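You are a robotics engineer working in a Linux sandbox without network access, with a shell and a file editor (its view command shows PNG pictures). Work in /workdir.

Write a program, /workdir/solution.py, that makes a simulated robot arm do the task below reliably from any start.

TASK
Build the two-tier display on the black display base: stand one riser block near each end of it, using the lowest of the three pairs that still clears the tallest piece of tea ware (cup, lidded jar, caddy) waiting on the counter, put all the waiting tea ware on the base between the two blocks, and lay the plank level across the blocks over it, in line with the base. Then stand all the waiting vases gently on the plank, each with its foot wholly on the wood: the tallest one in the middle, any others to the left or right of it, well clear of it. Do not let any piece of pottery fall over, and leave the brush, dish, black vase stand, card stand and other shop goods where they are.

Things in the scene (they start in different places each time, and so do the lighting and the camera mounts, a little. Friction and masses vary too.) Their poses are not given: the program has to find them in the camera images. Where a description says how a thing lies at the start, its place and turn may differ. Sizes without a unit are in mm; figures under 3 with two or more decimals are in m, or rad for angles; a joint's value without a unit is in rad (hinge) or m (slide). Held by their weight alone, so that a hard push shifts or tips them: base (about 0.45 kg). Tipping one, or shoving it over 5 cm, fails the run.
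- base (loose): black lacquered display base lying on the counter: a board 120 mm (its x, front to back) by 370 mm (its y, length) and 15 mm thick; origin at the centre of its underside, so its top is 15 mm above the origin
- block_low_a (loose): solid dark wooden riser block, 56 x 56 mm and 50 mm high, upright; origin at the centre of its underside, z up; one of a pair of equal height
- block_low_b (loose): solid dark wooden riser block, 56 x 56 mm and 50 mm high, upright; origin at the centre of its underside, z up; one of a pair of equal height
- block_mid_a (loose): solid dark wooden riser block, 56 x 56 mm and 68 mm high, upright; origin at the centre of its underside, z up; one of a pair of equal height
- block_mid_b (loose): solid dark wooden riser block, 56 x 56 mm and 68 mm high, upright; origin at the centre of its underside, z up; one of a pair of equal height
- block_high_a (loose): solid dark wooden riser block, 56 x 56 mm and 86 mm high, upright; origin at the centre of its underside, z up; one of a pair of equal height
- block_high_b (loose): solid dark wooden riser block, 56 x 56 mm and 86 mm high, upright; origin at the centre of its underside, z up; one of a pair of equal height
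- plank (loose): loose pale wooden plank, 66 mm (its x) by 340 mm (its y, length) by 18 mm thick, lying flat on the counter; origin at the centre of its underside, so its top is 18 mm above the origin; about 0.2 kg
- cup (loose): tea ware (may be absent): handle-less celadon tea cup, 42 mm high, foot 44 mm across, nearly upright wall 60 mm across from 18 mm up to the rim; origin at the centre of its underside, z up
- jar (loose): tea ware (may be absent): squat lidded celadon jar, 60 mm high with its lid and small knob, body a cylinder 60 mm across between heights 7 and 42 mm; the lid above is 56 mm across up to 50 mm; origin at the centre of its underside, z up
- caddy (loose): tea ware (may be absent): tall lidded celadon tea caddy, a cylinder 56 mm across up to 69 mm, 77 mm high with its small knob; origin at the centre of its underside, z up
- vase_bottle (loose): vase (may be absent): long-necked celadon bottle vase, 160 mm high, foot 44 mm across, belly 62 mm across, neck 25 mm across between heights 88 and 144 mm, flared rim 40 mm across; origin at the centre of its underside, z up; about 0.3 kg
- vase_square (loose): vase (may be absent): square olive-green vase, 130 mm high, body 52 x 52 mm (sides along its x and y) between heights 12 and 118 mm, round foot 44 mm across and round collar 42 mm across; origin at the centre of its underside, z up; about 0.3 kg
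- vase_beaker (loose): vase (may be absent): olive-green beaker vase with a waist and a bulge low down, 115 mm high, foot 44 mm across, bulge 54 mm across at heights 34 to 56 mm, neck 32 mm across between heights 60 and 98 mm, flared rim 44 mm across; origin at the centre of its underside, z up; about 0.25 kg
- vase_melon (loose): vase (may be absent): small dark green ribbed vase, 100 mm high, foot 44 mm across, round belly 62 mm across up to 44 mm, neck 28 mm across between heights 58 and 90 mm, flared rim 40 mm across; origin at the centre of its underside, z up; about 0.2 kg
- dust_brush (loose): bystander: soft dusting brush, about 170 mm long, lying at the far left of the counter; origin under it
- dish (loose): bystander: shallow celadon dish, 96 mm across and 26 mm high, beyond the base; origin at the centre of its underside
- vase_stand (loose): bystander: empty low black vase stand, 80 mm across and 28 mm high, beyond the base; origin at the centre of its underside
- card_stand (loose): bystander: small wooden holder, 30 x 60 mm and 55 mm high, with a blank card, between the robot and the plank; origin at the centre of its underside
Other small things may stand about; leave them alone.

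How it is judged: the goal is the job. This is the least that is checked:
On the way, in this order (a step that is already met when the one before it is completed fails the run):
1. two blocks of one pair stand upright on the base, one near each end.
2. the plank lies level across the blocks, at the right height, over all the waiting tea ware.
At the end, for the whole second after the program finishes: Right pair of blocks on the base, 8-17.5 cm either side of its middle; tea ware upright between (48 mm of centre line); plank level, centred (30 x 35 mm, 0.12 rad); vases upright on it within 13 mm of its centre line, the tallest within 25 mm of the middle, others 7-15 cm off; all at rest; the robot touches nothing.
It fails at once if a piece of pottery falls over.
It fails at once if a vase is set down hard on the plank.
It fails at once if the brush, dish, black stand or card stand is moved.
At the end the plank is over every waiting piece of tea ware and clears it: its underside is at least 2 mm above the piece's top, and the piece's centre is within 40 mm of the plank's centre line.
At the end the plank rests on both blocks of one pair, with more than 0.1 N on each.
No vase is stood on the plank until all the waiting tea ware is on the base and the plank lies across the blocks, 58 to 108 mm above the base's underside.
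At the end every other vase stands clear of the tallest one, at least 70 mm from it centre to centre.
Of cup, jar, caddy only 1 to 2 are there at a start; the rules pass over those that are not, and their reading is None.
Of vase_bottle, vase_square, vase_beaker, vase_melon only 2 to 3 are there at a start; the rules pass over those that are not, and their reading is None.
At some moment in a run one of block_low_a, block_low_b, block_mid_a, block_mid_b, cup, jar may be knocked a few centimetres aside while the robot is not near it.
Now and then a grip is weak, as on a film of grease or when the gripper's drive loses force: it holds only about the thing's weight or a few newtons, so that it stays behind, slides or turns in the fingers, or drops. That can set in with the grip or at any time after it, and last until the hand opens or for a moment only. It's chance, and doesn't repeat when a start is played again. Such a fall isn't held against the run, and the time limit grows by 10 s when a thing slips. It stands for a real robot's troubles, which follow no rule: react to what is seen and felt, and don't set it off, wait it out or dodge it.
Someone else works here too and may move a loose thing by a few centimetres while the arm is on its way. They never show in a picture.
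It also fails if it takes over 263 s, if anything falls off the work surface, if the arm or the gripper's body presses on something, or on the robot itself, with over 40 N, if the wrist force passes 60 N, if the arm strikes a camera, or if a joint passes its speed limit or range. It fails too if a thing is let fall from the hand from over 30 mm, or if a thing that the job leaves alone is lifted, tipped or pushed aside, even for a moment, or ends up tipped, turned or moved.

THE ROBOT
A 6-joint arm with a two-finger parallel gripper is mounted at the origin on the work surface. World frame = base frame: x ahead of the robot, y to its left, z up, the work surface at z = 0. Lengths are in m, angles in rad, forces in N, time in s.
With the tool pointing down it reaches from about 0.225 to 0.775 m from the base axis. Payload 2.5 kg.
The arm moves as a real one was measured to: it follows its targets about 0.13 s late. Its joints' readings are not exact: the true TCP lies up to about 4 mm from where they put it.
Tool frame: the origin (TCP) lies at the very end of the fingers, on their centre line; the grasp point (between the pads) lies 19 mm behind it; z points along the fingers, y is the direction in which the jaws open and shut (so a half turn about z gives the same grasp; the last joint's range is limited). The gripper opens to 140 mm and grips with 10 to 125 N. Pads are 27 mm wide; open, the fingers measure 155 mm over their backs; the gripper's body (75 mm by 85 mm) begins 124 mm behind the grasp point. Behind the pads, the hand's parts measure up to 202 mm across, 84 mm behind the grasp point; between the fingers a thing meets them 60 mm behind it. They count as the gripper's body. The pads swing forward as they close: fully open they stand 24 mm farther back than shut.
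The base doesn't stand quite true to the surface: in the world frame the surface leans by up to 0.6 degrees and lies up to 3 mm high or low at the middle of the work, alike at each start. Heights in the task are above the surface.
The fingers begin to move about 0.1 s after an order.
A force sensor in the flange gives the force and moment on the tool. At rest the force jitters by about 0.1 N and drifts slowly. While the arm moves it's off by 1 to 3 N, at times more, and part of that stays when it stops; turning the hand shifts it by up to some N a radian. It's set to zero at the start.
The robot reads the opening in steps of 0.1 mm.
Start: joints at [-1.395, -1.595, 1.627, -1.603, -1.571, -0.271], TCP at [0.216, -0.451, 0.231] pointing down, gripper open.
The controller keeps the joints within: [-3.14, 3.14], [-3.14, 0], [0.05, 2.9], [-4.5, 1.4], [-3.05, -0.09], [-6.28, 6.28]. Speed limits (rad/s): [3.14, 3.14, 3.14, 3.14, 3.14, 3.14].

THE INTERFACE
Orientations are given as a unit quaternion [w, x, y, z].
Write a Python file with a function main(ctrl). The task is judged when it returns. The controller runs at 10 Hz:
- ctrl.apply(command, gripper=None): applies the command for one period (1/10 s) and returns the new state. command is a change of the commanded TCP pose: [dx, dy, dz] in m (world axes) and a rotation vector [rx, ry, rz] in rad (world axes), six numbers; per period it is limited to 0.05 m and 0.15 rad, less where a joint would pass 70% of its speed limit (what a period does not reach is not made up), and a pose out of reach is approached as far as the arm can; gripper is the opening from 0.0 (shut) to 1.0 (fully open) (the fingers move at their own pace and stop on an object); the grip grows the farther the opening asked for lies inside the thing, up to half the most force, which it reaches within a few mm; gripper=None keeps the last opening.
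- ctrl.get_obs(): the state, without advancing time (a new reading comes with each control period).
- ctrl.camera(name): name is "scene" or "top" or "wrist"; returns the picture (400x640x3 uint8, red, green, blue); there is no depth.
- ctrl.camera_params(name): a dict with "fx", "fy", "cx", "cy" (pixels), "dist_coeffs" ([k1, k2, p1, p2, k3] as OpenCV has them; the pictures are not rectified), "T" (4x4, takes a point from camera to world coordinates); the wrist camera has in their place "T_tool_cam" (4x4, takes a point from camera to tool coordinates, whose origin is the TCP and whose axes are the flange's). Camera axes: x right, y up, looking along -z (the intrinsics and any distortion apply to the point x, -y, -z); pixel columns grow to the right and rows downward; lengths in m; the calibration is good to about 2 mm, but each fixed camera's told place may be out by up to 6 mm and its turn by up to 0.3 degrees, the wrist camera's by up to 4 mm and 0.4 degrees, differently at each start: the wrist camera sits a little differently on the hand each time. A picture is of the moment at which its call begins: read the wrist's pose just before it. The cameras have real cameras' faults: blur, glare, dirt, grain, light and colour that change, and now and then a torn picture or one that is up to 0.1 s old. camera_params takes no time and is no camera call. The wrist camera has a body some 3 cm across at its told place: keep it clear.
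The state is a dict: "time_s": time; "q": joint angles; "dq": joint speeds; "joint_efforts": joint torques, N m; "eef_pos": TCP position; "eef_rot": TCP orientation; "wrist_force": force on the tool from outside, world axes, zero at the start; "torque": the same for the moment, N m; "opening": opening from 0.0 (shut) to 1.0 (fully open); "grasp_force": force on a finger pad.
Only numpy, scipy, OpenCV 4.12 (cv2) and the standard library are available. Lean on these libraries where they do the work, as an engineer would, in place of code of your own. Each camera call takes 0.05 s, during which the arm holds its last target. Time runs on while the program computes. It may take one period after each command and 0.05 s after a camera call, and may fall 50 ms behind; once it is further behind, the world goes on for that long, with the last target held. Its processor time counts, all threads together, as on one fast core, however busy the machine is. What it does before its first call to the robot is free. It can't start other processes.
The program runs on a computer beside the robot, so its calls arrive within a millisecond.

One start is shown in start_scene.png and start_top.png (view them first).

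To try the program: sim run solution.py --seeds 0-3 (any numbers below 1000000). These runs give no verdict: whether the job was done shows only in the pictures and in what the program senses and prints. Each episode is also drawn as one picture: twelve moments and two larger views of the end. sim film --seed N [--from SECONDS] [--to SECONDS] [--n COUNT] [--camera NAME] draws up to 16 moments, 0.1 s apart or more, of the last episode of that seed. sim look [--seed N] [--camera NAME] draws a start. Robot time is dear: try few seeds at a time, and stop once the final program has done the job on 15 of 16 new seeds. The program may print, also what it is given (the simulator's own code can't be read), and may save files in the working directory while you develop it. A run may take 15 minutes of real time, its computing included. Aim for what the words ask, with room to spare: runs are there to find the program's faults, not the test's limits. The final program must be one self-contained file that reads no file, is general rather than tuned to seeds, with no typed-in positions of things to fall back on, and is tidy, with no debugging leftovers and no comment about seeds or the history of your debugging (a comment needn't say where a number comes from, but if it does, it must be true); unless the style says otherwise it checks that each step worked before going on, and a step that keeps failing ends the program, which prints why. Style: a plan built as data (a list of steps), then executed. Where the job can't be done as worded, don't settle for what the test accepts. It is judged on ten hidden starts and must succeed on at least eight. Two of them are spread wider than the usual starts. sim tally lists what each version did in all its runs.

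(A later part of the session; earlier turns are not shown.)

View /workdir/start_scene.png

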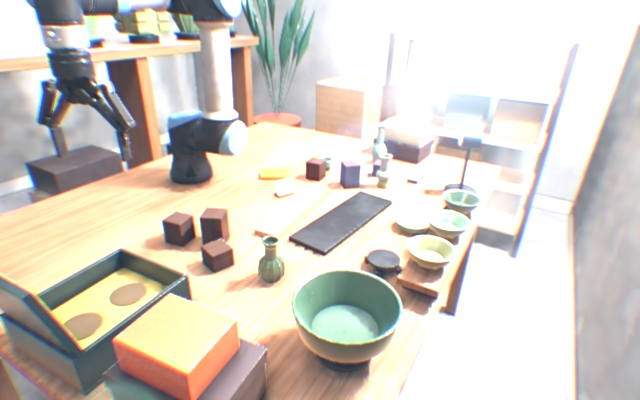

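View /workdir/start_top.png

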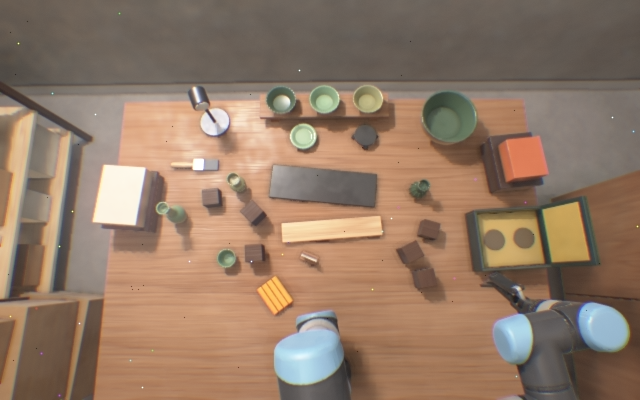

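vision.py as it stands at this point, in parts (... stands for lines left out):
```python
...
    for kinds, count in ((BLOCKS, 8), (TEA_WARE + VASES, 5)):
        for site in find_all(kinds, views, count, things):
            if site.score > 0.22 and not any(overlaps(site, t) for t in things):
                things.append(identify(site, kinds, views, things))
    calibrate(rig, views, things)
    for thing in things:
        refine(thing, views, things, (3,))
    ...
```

```bash
cd /workdir; cat > arm.py <<'E'


# ---------------------------------------------------------------- arm

PERIOD = 0.1
FAST, CARRY, NEAR, TOUCH = 0.40, 0.25, 0.035, 0.008  # speeds, m/s


class Failure(Exception):
    """A step did not work."""


class Arm:
    """Moves the downward-pointing hand. Positions are the TCP's, in the counter's frame."""

    def __init__(self, ctrl, rig):
        self.ctrl, self.rig = ctrl, rig
        self.state = ctrl.get_obs()
        self.target, self.attitude = self.tool[:3, 3], Rotation.from_matrix(self.tool[:3, :3])
        self.yaw = np.arctan2(self.tool[1, 0], self.tool[0, 0])
        self.jaws = FULL_OPENING

    @property
    def tool(self):
        pose = np.eye(4)
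        pose[:3, :3] = Rotation.from_quat(self.state["eef_rot"], scalar_first=True).as_matrix()
        pose[:3, 3] = self.state["eef_pos"]
        return pose

    @property
    def position(self):
        return np.linalg.solve(self.rig.counter, [*self.target, 1])[:3]

    @property
    def reached(self):
        return np.linalg.solve(self.rig.counter, self.tool[:, 3])[:3]

    @property
    def opening(self):
        return self.state["opening"] * FULL_OPENING

    @property
    def push(self):
        return self.state["wrist_force"][2]

    def tick(self, position=None, yaw=None):
        target = self.target if position is None else (self.rig.counter @ [*position, 1])[:3]
        self.yaw = self.yaw if yaw is None else yaw
        attitude = Rotation.from_euler("ZX", [self.yaw, np.pi])
        command = np.r_[target - self.target, (attitude * self.attitude.inv()).as_rotvec()]
        self.state = self.ctrl.apply(command, gripper=self.jaws / FULL_OPENING)
        self.target, self.attitude = target, attitude

    def glide(self, goal, yaw=None, speed=FAST):
        """Yields after each period of a smooth straight move."""
        start, first = self.position, self.yaw
        yaw = first if yaw is None else yaw
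        distance = np.linalg.norm(goal - start)
        speed = min(speed, 1.5 * np.linalg.norm(start[:2] + goal[:2]) / 2)
        seconds = max(1.57 * distance / speed, np.sqrt(3.0 * distance / speed / 2), 1.57 * abs(yaw - first) / 1.3)
        for s in np.linspace(0, 1, int(np.ceil(seconds / PERIOD)) + 1)[1:]:
            s = (1 - np.cos(np.pi * s)) / 2
            self.tick(start + s * (goal - start), first + s * (yaw - first))
            yield

    def move(self, goal, yaw=None, speed=FAST):
        for _ in self.glide(np.asarray(goal, float), yaw, speed):
            pass

    def rise_to(self, height, speed=FAST):
        self.move([*self.position[:2], height], speed=speed)

    def settle(self):
        """Waits until the arm and the fingers stand still, and makes up for any motion that was cut short."""
        for _ in range(15):
            before, opening = self.tool, self.opening
            self.tick()
            if np.abs(self.tool - before).max() < 0.6 * MM and abs(self.opening - opening) < 0.5 * MM:
                break
        if np.linalg.norm(self.target - self.state["eef_pos"]) > 2 * MM:
            print('   resync',(self.target - self.state["eef_pos"])*1e3)
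            goal = self.position
            self.target, self.attitude = self.tool[:3, 3], Rotation.from_matrix(self.tool[:3, :3])
            self.move(goal, speed=0.1)
            for _ in range(3):
                self.tick()

    def lower(self, height, speed, limit):
        """Goes straight down to a height. Stops and returns True if something pushes back."""
        recent = [self.push]
        here, step = self.position, 0.0
        waiting = 2
        while waiting:
            step = min(step + 0.008, speed * PERIOD, max(here[2] - height, 0), 0.5 * (here[2] - height) + 0.002)
            waiting -= step <= 0
            here[2] -= step
            self.tick(here)
            if DEBUG: TRACE.append((self.state['time_s'],here[2],self.reached[2],self.push,self.opening,self.state['grasp_force']))
            if self.push - np.median(recent[-8:]) > limit:
                self.tick([*here[:2], self.reached[2] + 0.2 * MM])
                return True
            recent.append(self.push)
        return False

    def set_jaws(self, opening, speed=0.08):
        for jaws in np.linspace(self.opening, opening, int(abs(opening - self.opening) / (speed * PERIOD)) + 2)[1:]:
            self.jaws = float(np.clip(jaws, 0, FULL_OPENING))
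            self.tick()
        self.tick()
        self.settle()

    def look(self):
        self.settle()
        self.state = self.ctrl.get_obs()
        return View(self.rig, self.ctrl.camera("wrist"), self.tool, self.opening)


# ---------------------------------------------------------------- clearance

def hand_points(opening):
    """Points over the hand's surface relative to its fingertips, with z up and the jaws along y."""
    parts = hand_parts(opening).reshape(-1, 2, 2, 2, 3)
    for axis, count in ((1, 5), (2, 3), (3, 3)):
        parts = np.linspace(parts.take(0, axis), parts.take(1, axis), count, axis=axis)
    return parts.reshape(-1, 3) * [1, 1, -1] - setback(opening) * UP


def clearance(points, others):
    """The least room that points coming straight down from above keep from the other things."""
    room = 1.0
    for other in others:
        gap = other.plan_distance(points[:, :2])
        if other.shape.half is None:
            z, radius = other.shape.rings.T
            widest_above = np.maximum.accumulate(radius[::-1])[::-1]
            gap += other.shape.radius - np.interp(points[:, 2] - other.level - 5 * MM, z, widest_above)
        room = min(room, np.maximum(gap, points[:, 2] - other.top).min())
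    return room


class Clutter:
    """Where the survey saw something that is neither bare counter nor a known thing."""

    def __init__(self, views, things):
        self.maps = []
        for view in views:
            _, green, yellow = cv2.split(view.colour - view.wood)
            judged = view.clear * (1 - cv2.dilate(cover(things, view), np.ones((7, 7), np.uint8)))
            self.maps.append((view, cv2.merge([(np.hypot(green, yellow) > 0.2) * judged, judged])))

    def share(self, points):
        odd, judged = sum(sample(image, view.project(points)[None])[0] for view, image in self.maps).T
        return np.mean(np.clip(2.5 * odd / (judged + 0.2) - 1.2, 0, 1))


def heading_near(yaw, xy, current):
    """Of the two hand headings that give this grasp, the nearer one that keeps the camera off the arm's side."""
    bearing = np.arctan2(xy[1], xy[0])
    options = bearing + wrap(yaw - bearing, np.pi) + np.array([-np.pi, 0, np.pi])
    return min((y for y in options if abs(y - bearing) < 2.15), key=lambda y: abs(y - current))


def choose_grasp(thing, others, clutter, current):
    """The hand heading and the opening that leave the most room around the fingers."""
    shape = thing.shape
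    if shape.long:
        yaws = [thing.yaw + np.pi / 2]
    else:
        yaws = thing.yaw + np.arange(0, np.pi - 0.01, shape.symmetry or np.pi / 12)
    others = [o for o in others if o.plan_distance(thing.xy) < 0.13 and o.top > thing.level + MM]
    options = []
    for yaw in (heading_near(y, thing.xy, current) for y in yaws):
        for margin in (0.012, 0.009, 0.006):
            opening = shape.grip_width + 2 * margin
            points = hand_points(opening) @ turn(yaw).T + [*thing.xy, thing.level + shape.grip_height - 3 * MM]
            room = clearance(points, others)
            merit = (min(room, margin) + 0.2 * min(room, 0.02) - 0.001 * abs(yaw - current)
                     - 0.03 * clutter.share(points[points[:, 2] < points[:, 2].min() + 0.07]))
            options.append((merit, yaw, opening, room))
    return max(options)[1:]


def sweep_height(others, path, yaws, footprint):
    """The top of the tallest thing under a footprint that is carried along a path."""
    spots = np.vstack([np.linspace(a, b, 20) for a, b in zip(path, path[1:])])
    swept = np.vstack([spot + footprint @ turn(yaw)[:2, :2].T
                       for spot, yaw in zip(spots, np.linspace(*yaws, len(spots)))])
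    return max([o.top for o in others if o.plan_distance(swept).min() < 0.022], default=0.0)


# ---------------------------------------------------------------- keeping track of things

def in_view(thing, view):
    pixels = view.project(ring(thing, thing.shape.radius, thing.shape.face))
    return view.shows(pixels).mean() > (0.4 if thing.shape.long else 0.7)


def relocate(thing, views, things, reach=0.07):
    """Finds a thing again where it was or nearby. Returns how far it has moved, or None if it is not seen."""
    others = [o for o in things if o is not thing]
    best = refine(replace(thing), views, others)
    if best.score < 0.45:
        yaws = thing.yaw + np.arange(-0.35, 0.36, 0.035) if thing.shape.long else None
        for c in candidates(thing.kind, thing.level, views, thing.xy - reach, thing.xy + reach, 4, yaws):
            refine(c, views, others)
            if c.score > best.score + 0.06 and has_its_colour(c, views) and not any(overlaps(c, o) for o in others):
                best = c
    if DEBUG: print('     reloc',thing.kind,'%.2f'%best.score,np.round((best.xy-thing.xy)*1e3,1),'%.3f'%wrap(best.yaw-thing.yaw,np.pi/2))
    if best.score < SEEN:
        return None
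    moved = np.linalg.norm(best.xy - thing.xy)
    thing.yaw += wrap(best.yaw - thing.yaw, thing.shape.symmetry or 2 * np.pi)
    thing.xy, thing.score = best.xy, best.score
    return moved


@dataclass
class Hold:
    """A thing in the hand: its place and turn in the hand's frame, and how far below the TCP its underside hangs."""
    thing: Thing
    offset: np.ndarray
    twist: float
    hang: float
    width: float


# ---------------------------------------------------------------- the plan

@dataclass
class Step:
    """Put a thing on a support, this far along the base from its middle."""
    thing: Thing
    support: Thing
    along: float

    def __str__(self):
        return f"{self.thing.kind} onto {self.support.kind} at {self.along / MM:+.0f} mm"


BLOCK_SPOT, TEA_SPOT, VASE_SPOT = 0.128, 0.042, 0.108


def make_plan(things):
    base, plank = (next(t for t in things if t.kind == kind) for kind in ("base", "plank"))

    def right_to_left(kinds):
        return sorted((t for t in things if t.kind in kinds), key=lambda t: base.local(t.xy)[1])

    tea, vases = right_to_left(TEA_WARE), right_to_left(VASES)
    pair = next(kind for kind in BLOCKS if SHAPES[kind].height >= max(t.shape.height for t in tea) + 2 * MM)
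    blocks = right_to_left([pair])
    tallest = max(vases, key=lambda t: t.shape.height)
    vases.remove(tallest)
    sides = (-1, 1) if len(vases) == 2 else [np.sign(base.local(v.xy)[1]) for v in vases]
    return [*(Step(block, base, side * BLOCK_SPOT) for block, side in zip(blocks, (-1, 1))),
            *(Step(piece, base, side * TEA_SPOT) for piece, side in zip(tea, (-1, 1) if len(tea) == 2 else (0,))),
            Step(plank, blocks[0], 0.0),
            Step(tallest, plank, 0.0),
            *(Step(vase, plank, side * VASE_SPOT) for vase, side in zip(vases, sides))]


SURVEY = [  # the hand's bearing (degrees), distance from the robot's axis, and turn from that bearing (degrees)
    (-52, 0.56, 0), (-42, 0.42, 0), (-37, 0.62, 0), (-22, 0.40, 0), (-20, 0.60, 0), (0, 0.56, 0), (20, 0.60, 0),
    (36, 0.63, 0), (52, 0.58, 0), (48, 0.42, 0), (32, 0.48, 20), (18, 0.38, 40), (0, 0.54, 90)]
SURVEY_HEIGHT = 0.25
LOW_CLUTTER = 0.06  # the hand and its load pass above this height for the sake of the small bystanders


class Builder:
    """Surveys the counter and carries out the plan's steps."""

    def __init__(self, ctrl):
        self.rig = Rig(ctrl.camera_params("wrist"))
        self.arm = Arm(ctrl, self.rig)
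        self.things, self.hold = [], None

    def others(self, thing):
        return [o for o in self.things if o is not thing]

    def survey(self):
        arm, views = self.arm, []
        for bearing, distance, twist in SURVEY:
            arm.move(turn(np.radians(bearing)) @ [distance, 0, SURVEY_HEIGHT], np.radians(bearing + twist))
            views.append(arm.look())
        self.things = read_scene(self.rig, views)
        for thing in sorted((t for t in self.things if t.kind in TEA_WARE), key=lambda t: -t.xy[1]):
            self.travel(thing.xy, np.arctan2(thing.xy[1], thing.xy[0]), 0.15)
            views.append(arm.look())
        self.base, self.plank = self.things[:2]
        self.base.yaw, self.plank.yaw = wrap(self.base.yaw, np.pi), wrap(self.plank.yaw, np.pi)
        self.clutter = Clutter(views, self.things)
        print(self.rig.errors*1e3)
        for t in self.things: print(t)

    # -- moving about

    def travel(self, xy, yaw, height):
        """Takes the open, empty hand over everything in its way to a place above xy."""
        arm = self.arm
        fingers = np.array([(0, y) for y in np.linspace(-0.1, 0.1, 9)])
        over = sweep_height(self.things, [arm.position[:2], xy], (arm.yaw, yaw), fingers)
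        over = max(over + 0.02, 0.12)
        if arm.position[2] < over:
            arm.rise_to(over)
        arm.jaws = FULL_OPENING
        arm.move([*xy, max(over, height)], yaw)

    def carry(self, xy, yaw, level):
        """Takes the held thing, as low as is safe, to hang above xy with its underside over this level."""
        arm, hold = self.arm, self.hold
        shape = hold.thing.shape
        reach = (0.17, 0.045) if shape.long else (0.034, 0.042)
        footprint = np.array([(x, y) for x in np.linspace(-1, 1, 11 if shape.long else 3) for y in (-1, 0, 1)]) * reach
        goal = xy - turn(yaw)[:2, :2] @ hold.offset
        start = arm.position[:2]
        routes = [[start, goal], [start, goal - turn(self.base.yaw)[:2, 0] * 0.12, goal]]
        tops = [sweep_height(self.others(hold.thing), route, (arm.yaw, yaw), footprint) for route in routes]
        choice = int(tops[1] < tops[0] - 0.05)
        height = max(tops[choice], level, LOW_CLUTTER) + 0.018 + hold.hang
        arm.rise_to(height, CARRY)
        first = arm.yaw
        for spot, heading in zip(routes[choice][1:], np.linspace(first, yaw, len(routes[choice]))[1:]):
            for _ in arm.glide(np.array([*spot, height]), heading, CARRY):
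                if DEBUG: TRACE.append((arm.state['time_s'],arm.position[2],arm.reached[2],arm.push,arm.opening,arm.state['grasp_force']))
                self.check_hold()

    # -- the thing in the hand

    def check_hold(self):
        if self.arm.opening < self.hold.width - 6 * MM:
            raise Failure("it slipped out of the hand")
        self.follow_hand()

    def follow_hand(self):
        arm, hold = self.arm, self.hold
        hold.thing.xy = arm.reached[:2] + turn(arm.yaw)[:2, :2] @ hold.offset
        hold.thing.yaw, hold.thing.level = arm.yaw + hold.twist, arm.reached[2] - hold.hang

    def slide(self, view):
        """How far the held thing has slid down between the pads."""
        self.check_hold()
        thing, drops = self.hold.thing, np.arange(-6, 50, 2) * MM
        found = [match(replace(thing, level=thing.level - drop), view, (), 3) for drop in drops]
        scores = np.array([m.fit.sum() / (len(m.fit) + 6) if m else 0 for m in found])
        if DEBUG: print('     slide %.0f %.2f at0 %.2f'%(drops[scores.argmax()]*1e3,scores.max(),scores[3]),'open %.1f grip %.0f fz %.1f'%(self.arm.opening*1e3,self.arm.state['grasp_force'],self.arm.push))
        return drops[scores.argmax()]

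    def pick(self, thing):
        arm, shape = self.arm, thing.shape
        for _ in range(4):
            yaw, opening, room = choose_grasp(thing, self.others(thing), self.clutter, arm.yaw)
            self.travel(thing.xy, yaw, 0.24 if shape.long else thing.top + 0.07)
            view = arm.look()
            moved = relocate(thing, [view], self.things)
            if moved is None:
                raise Failure(f"{thing.kind} is not where it was")
            for other in self.others(thing):
                if not other.shape.long and other.plan_distance(thing.xy) < 0.14 and in_view(other, view):
                    relocate(other, [view], self.things)
            if moved > 0.008:
                continue
            yaw, opening, room = choose_grasp(thing, self.others(thing), self.clutter, arm.yaw)
            if DEBUG: print('   grasp yaw %.2f open %.0f room %.0f'%(yaw,opening*1e3,room*1e3))
            arm.jaws = opening
            arm.move([*thing.xy, arm.position[2]], yaw)
            arm.settle()
            arm.rise_to(thing.top + (0.05 if shape.long else 0.01), CARRY)
            moved = relocate(thing, [arm.look()], self.things)
            if moved is not None and moved < 0.006:
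                break
        else:
            raise Failure(f"{thing.kind} will not stay in sight")
        if shape.symmetry:
            yaw += wrap(thing.yaw - yaw, np.pi / 2)
        arm.move([*thing.xy, thing.top + 0.010], yaw, CARRY)
        arm.settle()
        height = thing.level + shape.grip_height - setback(shape.grip_width)
        if arm.lower(height, NEAR, 5.0):
            print('   touched at', arm.reached[2]-height)
            if arm.reached[2] > height + 5 * MM:
                raise Failure(f"the fingers met something beside {thing.kind}")
            arm.rise_to(arm.reached[2] + 4 * MM)
        arm.set_jaws(shape.grip_width - 0.02)
        if DEBUG: print('   closed %.1f grip %.0f'%(arm.opening*1e3,arm.state['grasp_force']),arm.state['wrist_force'])
        if abs(arm.opening - shape.grip_width) > 0.007:
            raise Failure(f"the fingers did not close on {thing.kind}")
        offset = (thing.xy - arm.reached[:2]) @ turn(arm.yaw)[:2, :2] * [1, 0]
        twist = thing.yaw - arm.yaw
        self.hold = Hold(thing, offset, twist - wrap(twist, np.pi / 2), arm.reached[2] - thing.level, arm.opening)
        self.slide(arm.look())
        arm.rise_to(arm.position[2] + 0.012, 0.06)
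        self.slide(arm.look())

    def set_down(self, level):
        arm, hold = self.arm, self.hold
        expected = level + hold.hang
        arm.settle()
        touched = arm.lower(expected + 0.005, NEAR, 4.0) or arm.lower(expected - 0.008, TOUCH, 2.0)
        arm.settle()
        if DEBUG: print('   down',touched,'%.1f'%((arm.reached[2]-expected)*1e3),arm.state['wrist_force'])
        self.follow_hand()
        hold.thing.level = level
        self.hold = None
        arm.set_jaws(hold.width + 0.02, 0.05)
        arm.rise_to(hold.thing.top + 0.02, 0.15)

    def spot(self, step):
        return (self.plank if step.support is self.plank else self.base).world([0, step.along])

    def overview(self):
        arm, base = self.arm, self.base
        yaw = heading_near(base.yaw + np.pi / 2, base.xy, arm.yaw)
        self.travel(base.xy + turn(yaw)[:2, 0] * 0.04, yaw, 0.27)
        view = arm.look()
        for thing in self.things:
            if base.plan_distance(thing.xy) < 0.0:
                relocate(thing, [view], self.things)

    def do(self, step):
        arm, thing = self.arm, step.thing
        self.pick(thing)
        guide = self.plank if step.support is self.plank else self.base
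        yaw = heading_near(guide.yaw + np.pi / 2, self.spot(step), arm.yaw)
        self.carry(self.spot(step), yaw, step.support.top)
        view = arm.look()
        self.slide(view)
        relocate(guide, [view], self.things)
        yaw = heading_near(guide.yaw + np.pi / 2, self.spot(step), arm.yaw)
        arm.move([*(self.spot(step) - turn(yaw)[:2, :2] @ self.hold.offset), step.support.top + self.hold.hang + 0.018], yaw, 0.15)
        self.set_down(step.support.top)
        self.overview()


def main(ctrl):
    cv2.setNumThreads(1)
    builder = Builder(ctrl)
    builder.survey()
    for step in make_plan(builder.things):
        print('%.1f'%builder.arm.state['time_s'],step)
        builder.do(step)
DEBUG=1;TRACE=[]
E
python3 - <<'E'
s=open('/workdir/vision.py').read()
s=s.replace("""                things.append(identify(site, kinds, views, things))
""","""                thing = identify(site, kinds, views, things)
                if thing.score > 0.3 and bare_share(thing, views, things) > 0.55 and has_its_colour(thing, views) and not any(overlaps(thing, t) for t in things):
                    things.append(thing)
""")
open('/workdir/vision.py','w').write(s)
E
cat > hook.py <<'E'

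import pickle,traceback,time as _t
_main=main
def main(ctrl):
    np.set_printoptions(precision=3,suppress=True,linewidth=160)
    rec={'params':{'wrist':ctrl.camera_params('wrist')},'views':[],'log':[]}
    class C:
        def __getattr__(s,n): return getattr(ctrl,n)
        def camera(s,n):
            o=ctrl.get_obs();i=ctrl.camera(n);rec['views'].append((o,i));return i
        def apply(s,c,gripper=None):
            o=ctrl.apply(c,gripper=gripper);rec['log'].append((o['time_s'],*o['eef_pos'],*o['wrist_force'],o['opening']*140,o['grasp_force'],(gripper or 0)*140,c[2],*o['torque']));return o
    try: _main(C())
    except Exception: print(traceback.format_exc())
    print('end t=%.1f'%ctrl.get_obs()['time_s'])
    pickle.dump(rec,open('last.pkl','wb'))
E
cat > go.sh <<'E'
#!/bin/bash
# usage: go.sh seed...   (records pictures and logs)
if [ -f vision.py ]; then cat vision.py arm.py hook.py > run.py; else cat solution.py hook.py > run.py; fi
for s in "$@"; do sim run run.py --seeds $s | tee logs_$s.txt; mv last.pkl data/s$((s+100)).pkl; done
E
chmod +x go.sh; ./go.sh 11
```

```text
seed 11: ran (121.2 s, 5.1 s of it while the program computed)
  peaks (forces smoothed over 0.04 s; joint_speed as a share of its limit): {'wrist_N': 21.17, 'joint_speed': 0.45}; upsets: ['block_mid_a knocked at 22.5 s']
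  printed:
    [ 4.521 -0.802  0.555  2.896 -1.972 -0.185 -3.021  1.699  0.932]
    Thing(kind='base', xy=array([ 0.653, -0.009]), yaw=np.float64(-0.10981517506370331), level=0.0, score=np.float64(0.6150743690512621))
    Thing(kind='plank', xy=array([ 0.512, -0.007]), yaw=np.float64(-0.08967193400899198), level=0.0, score=np.float64(0.5738143642651284))
    Thing(kind='block_mid', xy=array([ 0.498, -0.28 ]), yaw=np.float64(0.13142391706032056), level=0.0, score=np.float64(0.5478601188420824))
    Thing(kind='block_high', xy=array([ 0.362, -0.244]), yaw=np.float64(0.8983834415605553), level=0.0, score=np.float64(0.5459188521174809))
    Thing(kind='block_high', xy=array([0.541, 0.229]), yaw=np.float64(0.5154137208407343), level=0.0, score=np.float64(0.545016206755272))
    Thing(kind='block_low', xy=array([0.285, 0.317]), yaw=np.float64(0.5819253163572559), level=0.0, score=np.float64(0.5815712935002575))
    Thing(kind='block_low', xy=array([0.403, 0.247]), yaw=np.float64(0.01801800127364855), level=0.0, score=np.float64(0.5352573417328367))
    Thing(kind='block_mid', xy=array([0.511, 0.36 ]), yaw=np.float64(0.008222443954710449), level=0.0, score=np.float64(0.500973171190994))
    Thing(kind='caddy', xy=array([0.416, 0.414]), yaw=np.float64(0.0), level=0.0, score=np.float64(0.7017988200923747))
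    Thing(kind='vase_beaker', xy=array([0.48 , 0.487]), yaw=np.float64(0.0), level=0.0, score=np.float64(0.5807041927234572))
    Thing(kind='vase_square', xy=array([ 0.57 , -0.375]), yaw=np.float64(0.4807783215221276), level=0.0, score=np.float64(0.5925095154077389))
    24.2 block_high onto base at -128 mm
         reloc block_high 0.42 [-1.  -2.9] -0.002
         reloc block_mid 0.54 [ 0.4 -1.4] -0.018
       grasp yaw 0.90 open 80 room 43
         reloc block_high 0.39 [0.  0.2] -0.028
       closed 55.1 grip 61 [1.502 2.893 7.125]
         slide 2 0.27 at0 0.24 open 55.1 grip 61 fz 7.2
         slide 2 0.28 at0 0.23 open 54.9 grip 62 fz -1.6
         slide 2 0.41 at0 0.32 open 54.9 grip 62 fz -2.0
         reloc base 0.59 [ 0.8 -0.1] -0.006
       down True 1.3 [1.013 2.595 0.485]
         reloc base 0.70 [-0.5 -0.7] 0.006
         reloc block_high 0.44 [-3.1  2.6] 0.044
    41.1 block_high onto base at +128 mm
         reloc block_high 0.41 [ 0.9 -0.7] 0.022
         reloc block_low 0.53 [-0.3 -0.1] -0.001
         reloc block_mid 0.49 [54.4 13.5] 0.024
       grasp yaw 2.11 open 80 room 28
         reloc block_high 0.42 [-0.5 -0.5] -0.019
       closed 54.6 grip 65 [0.159 2.313 4.713]
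         slide 0 0.30 at0 0.30 open 54.6 grip 65 fz 4.8
         slide 0 0.20 at0 0.20 open 54.6 grip 64 fz -2.5
         slide -6 0.26 at0 0.21 open 54.6 grip 64 fz -1.6
         reloc base 0.59 [ 0.5 -1.1] -0.002
       down True 0.8 [2.049 2.731 0.49 ]
         reloc base 0.73 [-0.5  0.9] 0.000
         reloc block_high 0.47 [0.7 0. ] 0.012
         reloc block_high 0.64 [-1.6  0.1] -0.000
    55.7 caddy onto base at +0 mm
         reloc caddy 0.57 [ 0.6 -0.4] 0.000
         reloc vase_beaker 0.56 [ 1.9 -0.4] 0.000
       grasp yaw 1.57 open 80 room 29
         reloc caddy 0.47 [ 0.1 -0.1] 0.000
       closed 54.0 grip 63 [0.761 2.906 6.487]
         slide 2 0.34 at0 0.31 open 54.0 grip 63 fz 6.4
         slide 2 0.41 at0 0.36 open 54.0 grip 62 fz -2.0
         slide 0 0.57 at0 0.57 open 54.0 grip 62 fz -1.0
         reloc base 0.61 [-0.  0.] -0.005
       down True 1.0 [1.775 2.531 0.614]
         reloc base 0.68 [-0.2  0.5] 0.005
         reloc block_high 0.51 [0.1 0.2] -0.001
         reloc block_high 0.64 [ 0. -0.] -0.000
         reloc caddy 0.61 [-1.9  1.1] 0.000
    73.4 plank onto block_high at +0 mm
         reloc plank 0.57 [ 1.5 -0.8] 0.004
         reloc caddy 0.60 [ 1.9 -1.4] 0.000
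       grasp yaw 1.48 open 90 room 26
         reloc plank 0.38 [ 0.6 -0. ] 0.002
       closed 63.4 grip 63 [ 1.59   3.938 18.192]
         slide -2 0.39 at0 0.33 open 63.4 grip 63 fz 18.4
         slide -2 0.42 at0 0.36 open 63.2 grip 63 fz -2.7
         slide -2 0.51 at0 0.46 open 63.2 grip 63 fz -2.4
         reloc base 0.54 [-0.7  0.1] -0.005
       down True 1.3 [1.817 2.647 0.262]
         reloc base 0.64 [ 1.1 -0.1] 0.006
         reloc plank 0.49 [ 0.9 -0.1] 0.002
         reloc block_high 0.00 [0. 0.] 0.000
         reloc block_high 0.00 [0. 0.] 0.000
         reloc caddy 0.00 [0. 0.] 0.000
    86.9 vase_square onto plank at +0 mm
         reloc vase_square 0.60 [-1.6 -0.7] -0.022
         reloc block_mid 0.55 [-1.2  0.2] -0.022
       grasp yaw 0.46 open 76 room 34
         reloc vase_square 0.61 [-0.1 -0.1] 0.010
       closed 50.6 grip 64 [1.314 0.891 3.755]
         slide 0 0.47 at0 0.47 open 50.6 grip 64 fz 3.6
         slide 0 0.50 at0 0.50 open 50.6 grip 64 fz -2.4
         slide 0 0.46 at0 0.46 open 50.6 grip 64 fz -2.9
         reloc plank 0.34 [-0.7  0.1] -0.007
       down True 0.6 [-0.009  2.4    0.64 ]
         reloc base 0.66 [-0.3 -0.2] -0.005
         reloc plank 0.51 [ 0.  -0.1] -0.001
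         reloc block_high 0.00 [0. 0.] 0.000
         reloc block_high 0.00 [0. 0.] 0.000
         reloc caddy 0.36 [-23.6 -12.1] 0.116
         reloc vase_square 0.61 [-1.4  0.4] -0.043
    102.6 vase_beaker onto plank at +108 mm
         reloc vase_beaker 0.41 [-1.4 -0.5] 0.000
         reloc block_mid 0.57 [-1.6 -0.1] 0.000
       grasp yaw 1.57 open 68 room 63
         reloc vase_beaker 0.38 [1.2 0.3] 0.000
       closed 39.3 grip 62 [-0.437  2.577  3.285]
         slide -2 0.30 at0 0.27 open 39.3 grip 62 fz 3.5
         slide -2 0.32 at0 0.30 open 39.3 grip 61 fz -3.3
         slide -6 0.34 at0 0.23 open 39.3 grip 61 fz -2.5
         reloc plank 0.57 [ 0.8 -0.6] 0.012
       down True 0.7 [2.223 2.446 0.776]
         reloc base 0.64 [-0.2  0.2] 0.001
         reloc plank 0.51 [-0.8  0.6] -0.011
         reloc block_high 0.00 [0. 0.] 0.000
         reloc block_high 0.00 [0. 0.] 0.000
         reloc caddy 0.39 [-3.7  0.1] 0.000
         reloc vase_beaker 0.44 [ 0.9 -0.6] 0.000
         reloc vase_square 0.61 [ 0.1 -0.1] 0.026
    end t=119.8
seed 11 drawn, picture: /workdir/pics/film_15_11.png
1 run
```

View /workdir/pics/film_15_11.png

```bash
cd /workdir; cat > show.py <<'E'
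import pickle,cv2,numpy as np,sys
r=pickle.load(open(f'data/s{int(sys.argv[1])+100}.pkl','rb'))
t0,t1=float(sys.argv[2]),float(sys.argv[3])
v=[]
for o,i in r['views']:
    if t0<=o['time_s']<=t1:
        i=cv2.resize(i[...,::-1],(400,250),interpolation=cv2.INTER_AREA) if len(sys.argv)<5 else i[...,::-1].copy()
        cv2.putText(i,'%.1f'%o['time_s'],(5,15),0,.5,(0,255,255),1);v.append(i)
n=5 if len(sys.argv)<5 else 3
v+=[v[0]*0]*(-len(v)%n)
cv2.imwrite('m1.png',np.vstack([np.hstack(v[i:i+n]) for i in range(0,len(v),n)]))
E
python3 show.py 11 41 130
cat > lg.py <<'E'
import pickle,numpy as np,sys
L=np.array(pickle.load(open(f'data/s{int(sys.argv[1])+100}.pkl','rb'))['log'])
for l in L[(L[:,0]>=float(sys.argv[2]))&(L[:,0]<=float(sys.argv[3]))]: print('%.1f z=%.1f dz=%.1f F=%.1f %.1f %.1f open %.1f cmd %.0f grip %.1f T %.2f %.2f'%(l[0],l[3]*1e3,l[10]*1e3,*l[4:7],l[7],l[9],l[8],*l[11:13]))
E
python3 lg.py 11 76 85.5
```

View /workdir/m1.png

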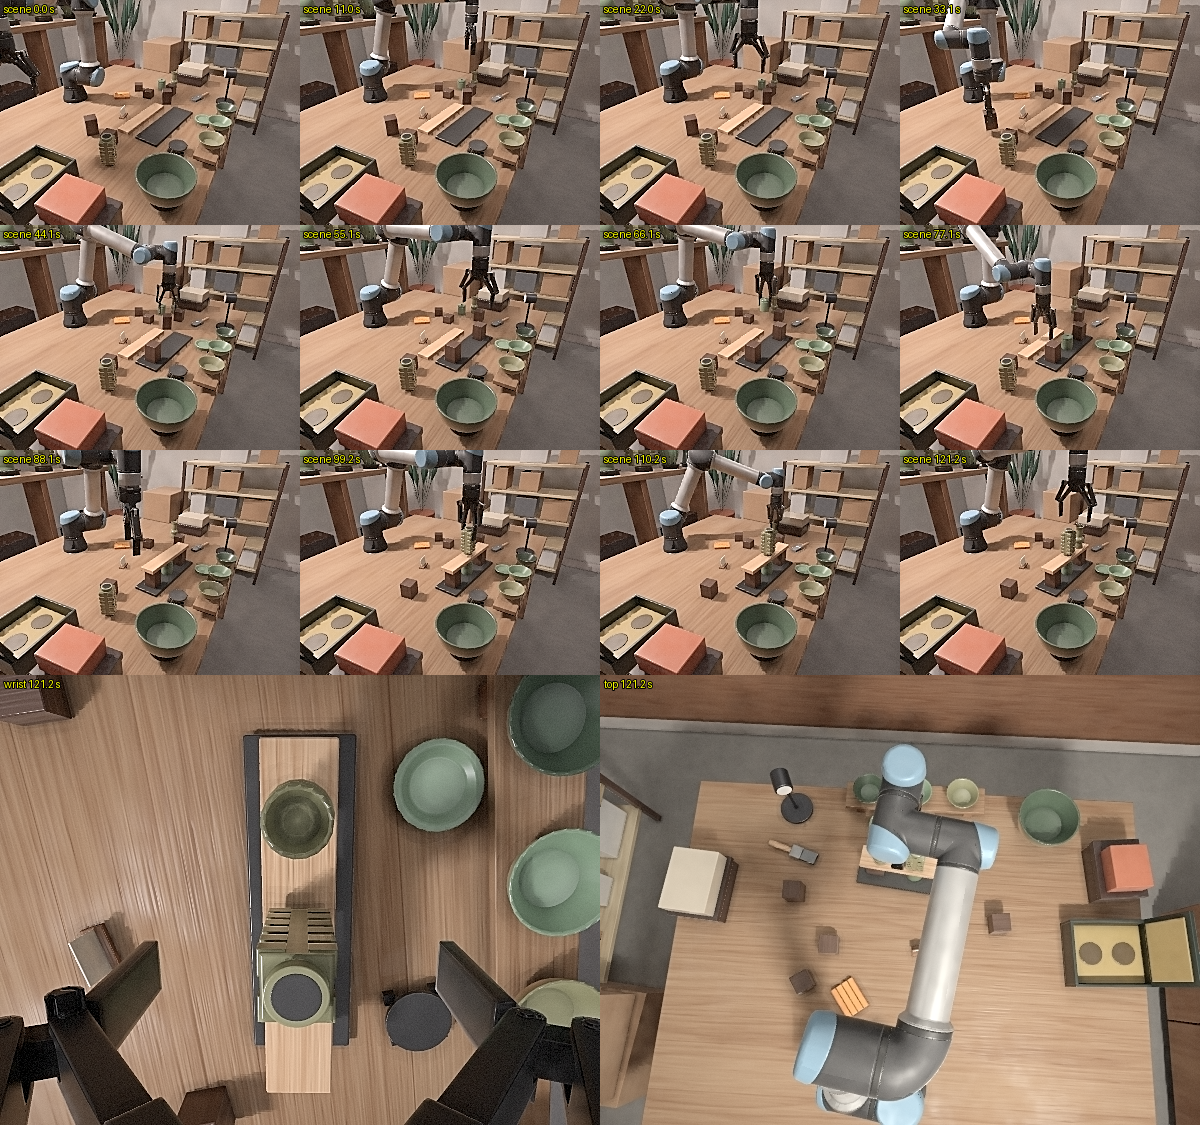

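```text
76.1 z=101.0 dz=-16.0 F=2.2 2.7 1.3 open 89.9 cmd 90 grip 0.0 T 0.02 0.00
76.2 z=84.1 dz=-10.2 F=0.1 2.3 1.1 open 89.9 cmd 90 grip 0.0 T 0.01 0.01
76.3 z=72.5 dz=-3.5 F=1.4 1.9 1.2 open 89.9 cmd 90 grip 0.0 T 0.01 0.01
76.4 z=67.0 dz=0.0 F=1.7 2.3 0.1 open 89.9 cmd 90 grip 0.0 T -0.00 0.00
76.5 z=65.4 dz=0.0 F=1.0 2.4 0.5 open 89.9 cmd 90 grip 0.0 T 0.02 0.00
76.6 z=65.0 dz=0.0 F=1.3 2.3 1.0 open 89.9 cmd 90 grip 0.0 T 0.00 0.01
76.7 z=64.5 dz=-3.8 F=1.3 2.4 1.5 open 89.9 cmd 90 grip 0.0 T 0.01 -0.00
76.8 z=61.1 dz=-10.0 F=0.8 2.5 1.5 open 89.9 cmd 90 grip 0.0 T 0.03 0.01
76.9 z=53.0 dz=-12.4 F=0.4 2.4 0.4 open 89.9 cmd 90 grip 0.0 T 0.01 0.02
77.0 z=42.1 dz=-10.0 F=1.1 2.1 0.3 open 89.9 cmd 90 grip 0.0 T 0.00 0.01
77.1 z=32.4 dz=-3.8 F=1.8 2.8 0.5 open 89.9 cmd 90 grip 0.0 T 0.01 0.02
77.2 z=27.1 dz=0.0 F=1.6 1.8 -0.1 open 89.9 cmd 90 grip 0.0 T -0.02 -0.01
77.3 z=25.3 dz=0.0 F=1.4 2.2 0.6 open 89.9 cmd 90 grip 0.0 T 0.01 0.00
77.4 z=25.1 dz=0.0 F=0.6 2.2 0.9 open 89.9 cmd 90 grip 0.0 T 0.02 -0.00
77.5 z=24.5 dz=-3.5 F=1.0 2.3 0.8 open 89.9 cmd 90 grip 0.0 T 0.02 0.01
77.6 z=22.2 dz=-3.5 F=1.2 2.0 1.2 open 89.9 cmd 90 grip 0.0 T 0.00 -0.00
77.7 z=18.8 dz=-3.5 F=1.6 1.8 0.6 open 89.9 cmd 90 grip 0.0 T 0.02 0.02
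77.8 z=15.4 dz=-3.5 F=1.1 1.8 1.4 open 89.9 cmd 90 grip 0.0 T 0.01 -0.00
77.9 z=11.9 dz=-3.5 F=2.0 2.8 1.0 open 89.9 cmd 90 grip 0.0 T 0.01 0.01
78.0 z=8.4 dz=-3.5 F=1.5 2.1 0.2 open 89.9 cmd 90 grip 0.0 T 0.01 0.01
78.1 z=4.9 dz=-3.5 F=0.8 2.1 1.6 open 89.9 cmd 90 grip 0.0 T 0.02 0.01
78.2 z=1.4 dz=-3.5 F=0.7 2.5 0.6 open 89.9 cmd 90 grip 0.0 T 0.01 0.00
78.3 z=-1.6 dz=-0.0 F=1.7 2.7 0.9 open 89.9 cmd 90 grip 0.0 T 0.00 0.01
78.4 z=-2.8 dz=0.0 F=1.8 2.6 0.3 open 89.9 cmd 90 grip 0.0 T -0.01 0.00
78.5 z=-2.9 dz=0.0 F=1.4 2.4 0.8 open 89.9 cmd 90 grip 0.0 T 0.01 0.02
78.6 z=-3.0 dz=0.0 F=1.4 2.5 0.5 open 89.9 cmd 83 grip 0.0 T 0.01 0.01
78.7 z=-3.0 dz=0.0 F=1.2 2.5 0.6 open 82.6 cmd 75 grip 0.0 T 0.02 0.01
78.8 z=-3.1 dz=0.0 F=1.1 2.6 0.8 open 75.4 cmd 68 grip 0.0 T -0.00 0.00
78.9 z=-2.5 dz=0.0 F=4.3 2.1 5.0 open 68.1 cmd 61 grip 1.8 T -0.04 -1.22
79.0 z=-1.7 dz=0.0 F=1.2 3.9 18.5 open 63.4 cmd 53 grip 63.0 T 0.36 0.34
79.1 z=-1.7 dz=0.0 F=1.5 3.9 18.2 open 63.4 cmd 46 grip 63.0 T 0.35 0.31
79.2 z=-1.8 dz=0.0 F=1.4 4.0 18.4 open 63.4 cmd 46 grip 62.9 T 0.35 0.30
79.3 z=-1.7 dz=0.0 F=1.6 3.9 18.2 open 63.4 cmd 46 grip 62.9 T 0.36 0.31
79.4 z=-1.8 dz=0.0 F=1.4 4.1 18.4 open 63.4 cmd 46 grip 62.9 T 0.36 0.31
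79.6 z=-1.7 dz=0.8 F=3.4 3.5 13.3 open 63.3 cmd 46 grip 63.3 T 0.20 -0.44
79.7 z=-1.4 dz=2.2 F=4.5 2.1 1.4 open 63.2 cmd 46 grip 63.0 T -0.10 -0.77
79.8 z=-0.5 dz=3.0 F=1.6 2.6 -2.4 open 63.2 cmd 46 grip 63.4 T 0.02 0.03
79.9 z=2.0 dz=3.0 F=1.4 3.1 -2.7 open 63.2 cmd 46 grip 63.4 T 0.00 -0.01
80.0 z=4.9 dz=2.2 F=1.3 2.7 -2.2 open 63.2 cmd 46 grip 63.4 T 0.01 -0.01
80.1 z=7.1 dz=0.8 F=1.3 2.0 -1.6 open 63.2 cmd 46 grip 63.4 T 0.01 -0.01
80.2 z=8.3 dz=0.0 F=1.6 2.5 -1.8 open 63.2 cmd 46 grip 63.4 T 0.01 0.01
80.3 z=8.7 dz=0.0 F=1.7 2.2 -2.7 open 63.2 cmd 46 grip 63.4 T 0.01 -0.02
80.4 z=9.1 dz=3.3 F=1.0 2.5 -3.2 open 63.2 cmd 46 grip 63.4 T 0.01 0.00
80.5 z=12.1 dz=9.4 F=0.8 2.3 -3.8 open 63.2 cmd 46 grip 63.4 T 0.02 0.01
80.6 z=20.0 dz=14.4 F=1.3 2.6 -4.5 open 63.2 cmd 46 grip 63.4 T -0.01 0.01
80.7 z=32.7 dz=17.7 F=1.2 2.0 -2.7 open 63.2 cmd 46 grip 63.4 T 0.00 -0.01
80.8 z=49.1 dz=18.8 F=1.6 1.4 -3.3 open 63.2 cmd 46 grip 63.4 T -0.00 0.00
80.9 z=67.1 dz=17.7 F=1.7 3.3 -2.6 open 63.2 cmd 46 grip 63.4 T -0.01 -0.01
81.0 z=84.6 dz=14.4 F=2.0 3.2 -1.8 open 63.2 cmd 46 grip 63.4 T 0.01 -0.02
81.1 z=99.5 dz=9.4 F=1.1 2.0 -0.9 open 63.2 cmd 46 grip 63.4 T 0.01 0.01
81.2 z=109.9 dz=3.3 F=1.7 2.7 -0.5 open 63.2 cmd 46 grip 63.4 T 0.02 -0.01
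81.3 z=115.1 dz=0.0 F=1.7 2.1 -1.7 open 63.2 cmd 46 grip 63.4 T -0.01 0.05
81.4 z=116.6 dz=0.0 F=-0.5 3.8 -1.9 open 63.2 cmd 46 grip 63.4 T 0.01 0.15
81.5 z=117.1 dz=0.0 F=-0.4 1.8 -2.4 open 63.2 cmd 46 grip 63.4 T 0.02 0.16
81.6 z=117.3 dz=0.0 F=-0.0 3.0 -2.0 open 63.2 cmd 46 grip 63.4 T 0.01 0.12
81.7 z=117.4 dz=0.0 F=0.5 3.1 -1.3 open 63.2 cmd 46 grip 63.4 T 0.01 0.07
81.8 z=117.5 dz=0.0 F=1.2 1.3 -0.9 open 63.2 cmd 46 grip 63.4 T 0.03 0.03
81.9 z=117.5 dz=0.0 F=1.4 3.2 -2.1 open 63.2 cmd 46 grip 63.4 T 0.01 -0.03
82.0 z=117.4 dz=0.0 F=1.6 1.6 -2.0 open 63.2 cmd 46 grip 63.4 T -0.00 -0.09
82.1 z=117.2 dz=0.0 F=0.2 2.7 -1.2 open 63.2 cmd 46 grip 63.4 T 0.01 -0.15
82.2 z=117.1 dz=0.0 F=2.1 2.7 -2.5 open 63.2 cmd 46 grip 63.4 T -0.01 -0.19
82.3 z=117.1 dz=0.0 F=1.4 2.8 -2.8 open 63.2 cmd 46 grip 63.4 T -0.00 -0.13
82.4 z=117.1 dz=0.0 F=0.9 2.3 -1.9 open 63.2 cmd 46 grip 63.4 T 0.02 -0.03
82.5 z=117.1 dz=0.0 F=0.7 2.6 -2.4 open 63.2 cmd 46 grip 63.4 T 0.01 -0.01
82.7 z=117.1 dz=-0.0 F=0.9 2.6 -2.0 open 63.2 cmd 46 grip 63.4 T 0.01 -0.02
82.8 z=117.1 dz=0.0 F=1.0 2.5 -2.3 open 63.2 cmd 46 grip 63.4 T 0.01 -0.00
82.9 z=117.2 dz=0.0 F=0.5 2.7 -2.0 open 63.2 cmd 46 grip 63.4 T 0.02 -0.01
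83.0 z=117.2 dz=0.0 F=0.3 2.5 -1.9 open 63.2 cmd 46 grip 63.4 T 0.02 0.01
83.1 z=116.8 dz=-3.5 F=0.7 2.9 -2.1 open 63.2 cmd 46 grip 63.4 T 0.01 -0.00
83.2 z=114.4 dz=-3.5 F=1.4 1.8 -2.0 open 63.2 cmd 46 grip 63.4 T 0.02 0.00
83.3 z=111.1 dz=-3.5 F=2.3 3.6 -2.3 open 63.2 cmd 46 grip 63.4 T 0.01 -0.00
83.4 z=107.7 dz=-2.5 F=1.0 2.4 -2.2 open 63.2 cmd 46 grip 63.4 T 0.00 -0.00
83.5 z=105.2 dz=0.0 F=2.0 2.4 -1.8 open 63.2 cmd 46 grip 63.4 T 0.02 -0.00
83.6 z=104.4 dz=0.0 F=1.7 2.3 -1.3 open 63.2 cmd 46 grip 63.4 T 0.01 -0.01
83.7 z=104.1 dz=-0.8 F=1.4 2.6 -1.6 open 63.2 cmd 46 grip 63.4 T 0.03 -0.01
83.8 z=103.5 dz=-0.8 F=1.3 3.2 -1.3 open 63.2 cmd 46 grip 63.4 T -0.00 -0.01
83.9 z=102.8 dz=-0.8 F=1.5 2.2 -1.5 open 63.2 cmd 46 grip 63.4 T 0.02 -0.00
84.0 z=102.0 dz=-0.8 F=1.0 1.7 -1.7 open 63.2 cmd 46 grip 63.4 T 0.02 -0.01
84.1 z=101.2 dz=-0.8 F=1.2 2.0 -1.4 open 63.2 cmd 46 grip 63.4 T 0.03 -0.02
84.2 z=100.7 dz=-0.8 F=0.4 2.9 5.1 open 63.2 cmd 46 grip 63.9 T 0.11 0.28
84.3 z=100.7 dz=1.2 F=-1.3 3.1 6.7 open 63.2 cmd 46 grip 64.2 T 0.14 0.69
84.4 z=100.8 dz=0.0 F=0.7 3.0 1.3 open 63.2 cmd 46 grip 63.6 T 0.08 0.11
84.5 z=100.8 dz=0.0 F=1.8 2.6 0.3 open 63.2 cmd 46 grip 63.5 T 0.01 -0.16
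84.6 z=100.8 dz=0.0 F=1.9 2.6 0.2 open 63.2 cmd 67 grip 63.5 T 0.01 -0.17
84.7 z=100.8 dz=0.0 F=1.2 2.7 1.3 open 67.1 cmd 71 grip 0.0 T 0.02 0.01
84.8 z=100.9 dz=0.0 F=1.3 2.8 1.1 open 71.2 cmd 75 grip 0.0 T 0.01 -0.00
84.9 z=100.9 dz=0.0 F=1.2 2.8 1.0 open 75.2 cmd 79 grip 0.0 T 0.02 0.02
85.0 z=100.9 dz=0.0 F=1.4 2.7 1.0 open 79.3 cmd 83 grip 0.0 T 0.00 0.01
85.1 z=100.9 dz=0.0 F=1.0 2.8 1.0 open 83.3 cmd 83 grip 0.0 T 0.02 -0.01
85.2 z=100.9 dz=0.0 F=1.3 2.9 1.2 open 83.3 cmd 83 grip 0.0 T 0.02 0.03
85.3 z=101.1 dz=2.4 F=1.3 3.0 0.8 open 83.3 cmd 83 grip 0.0 T 0.01 -0.01
85.4 z=103.2 dz=6.5 F=1.2 3.2 -0.5 open 83.3 cmd 83 grip 0.0 T 0.01 0.01
85.5 z=108.6 dz=8.8 F=0.8 3.0 -2.2 open 83.3 cmd 83 grip 0.0 T -0.02 -0.00
```

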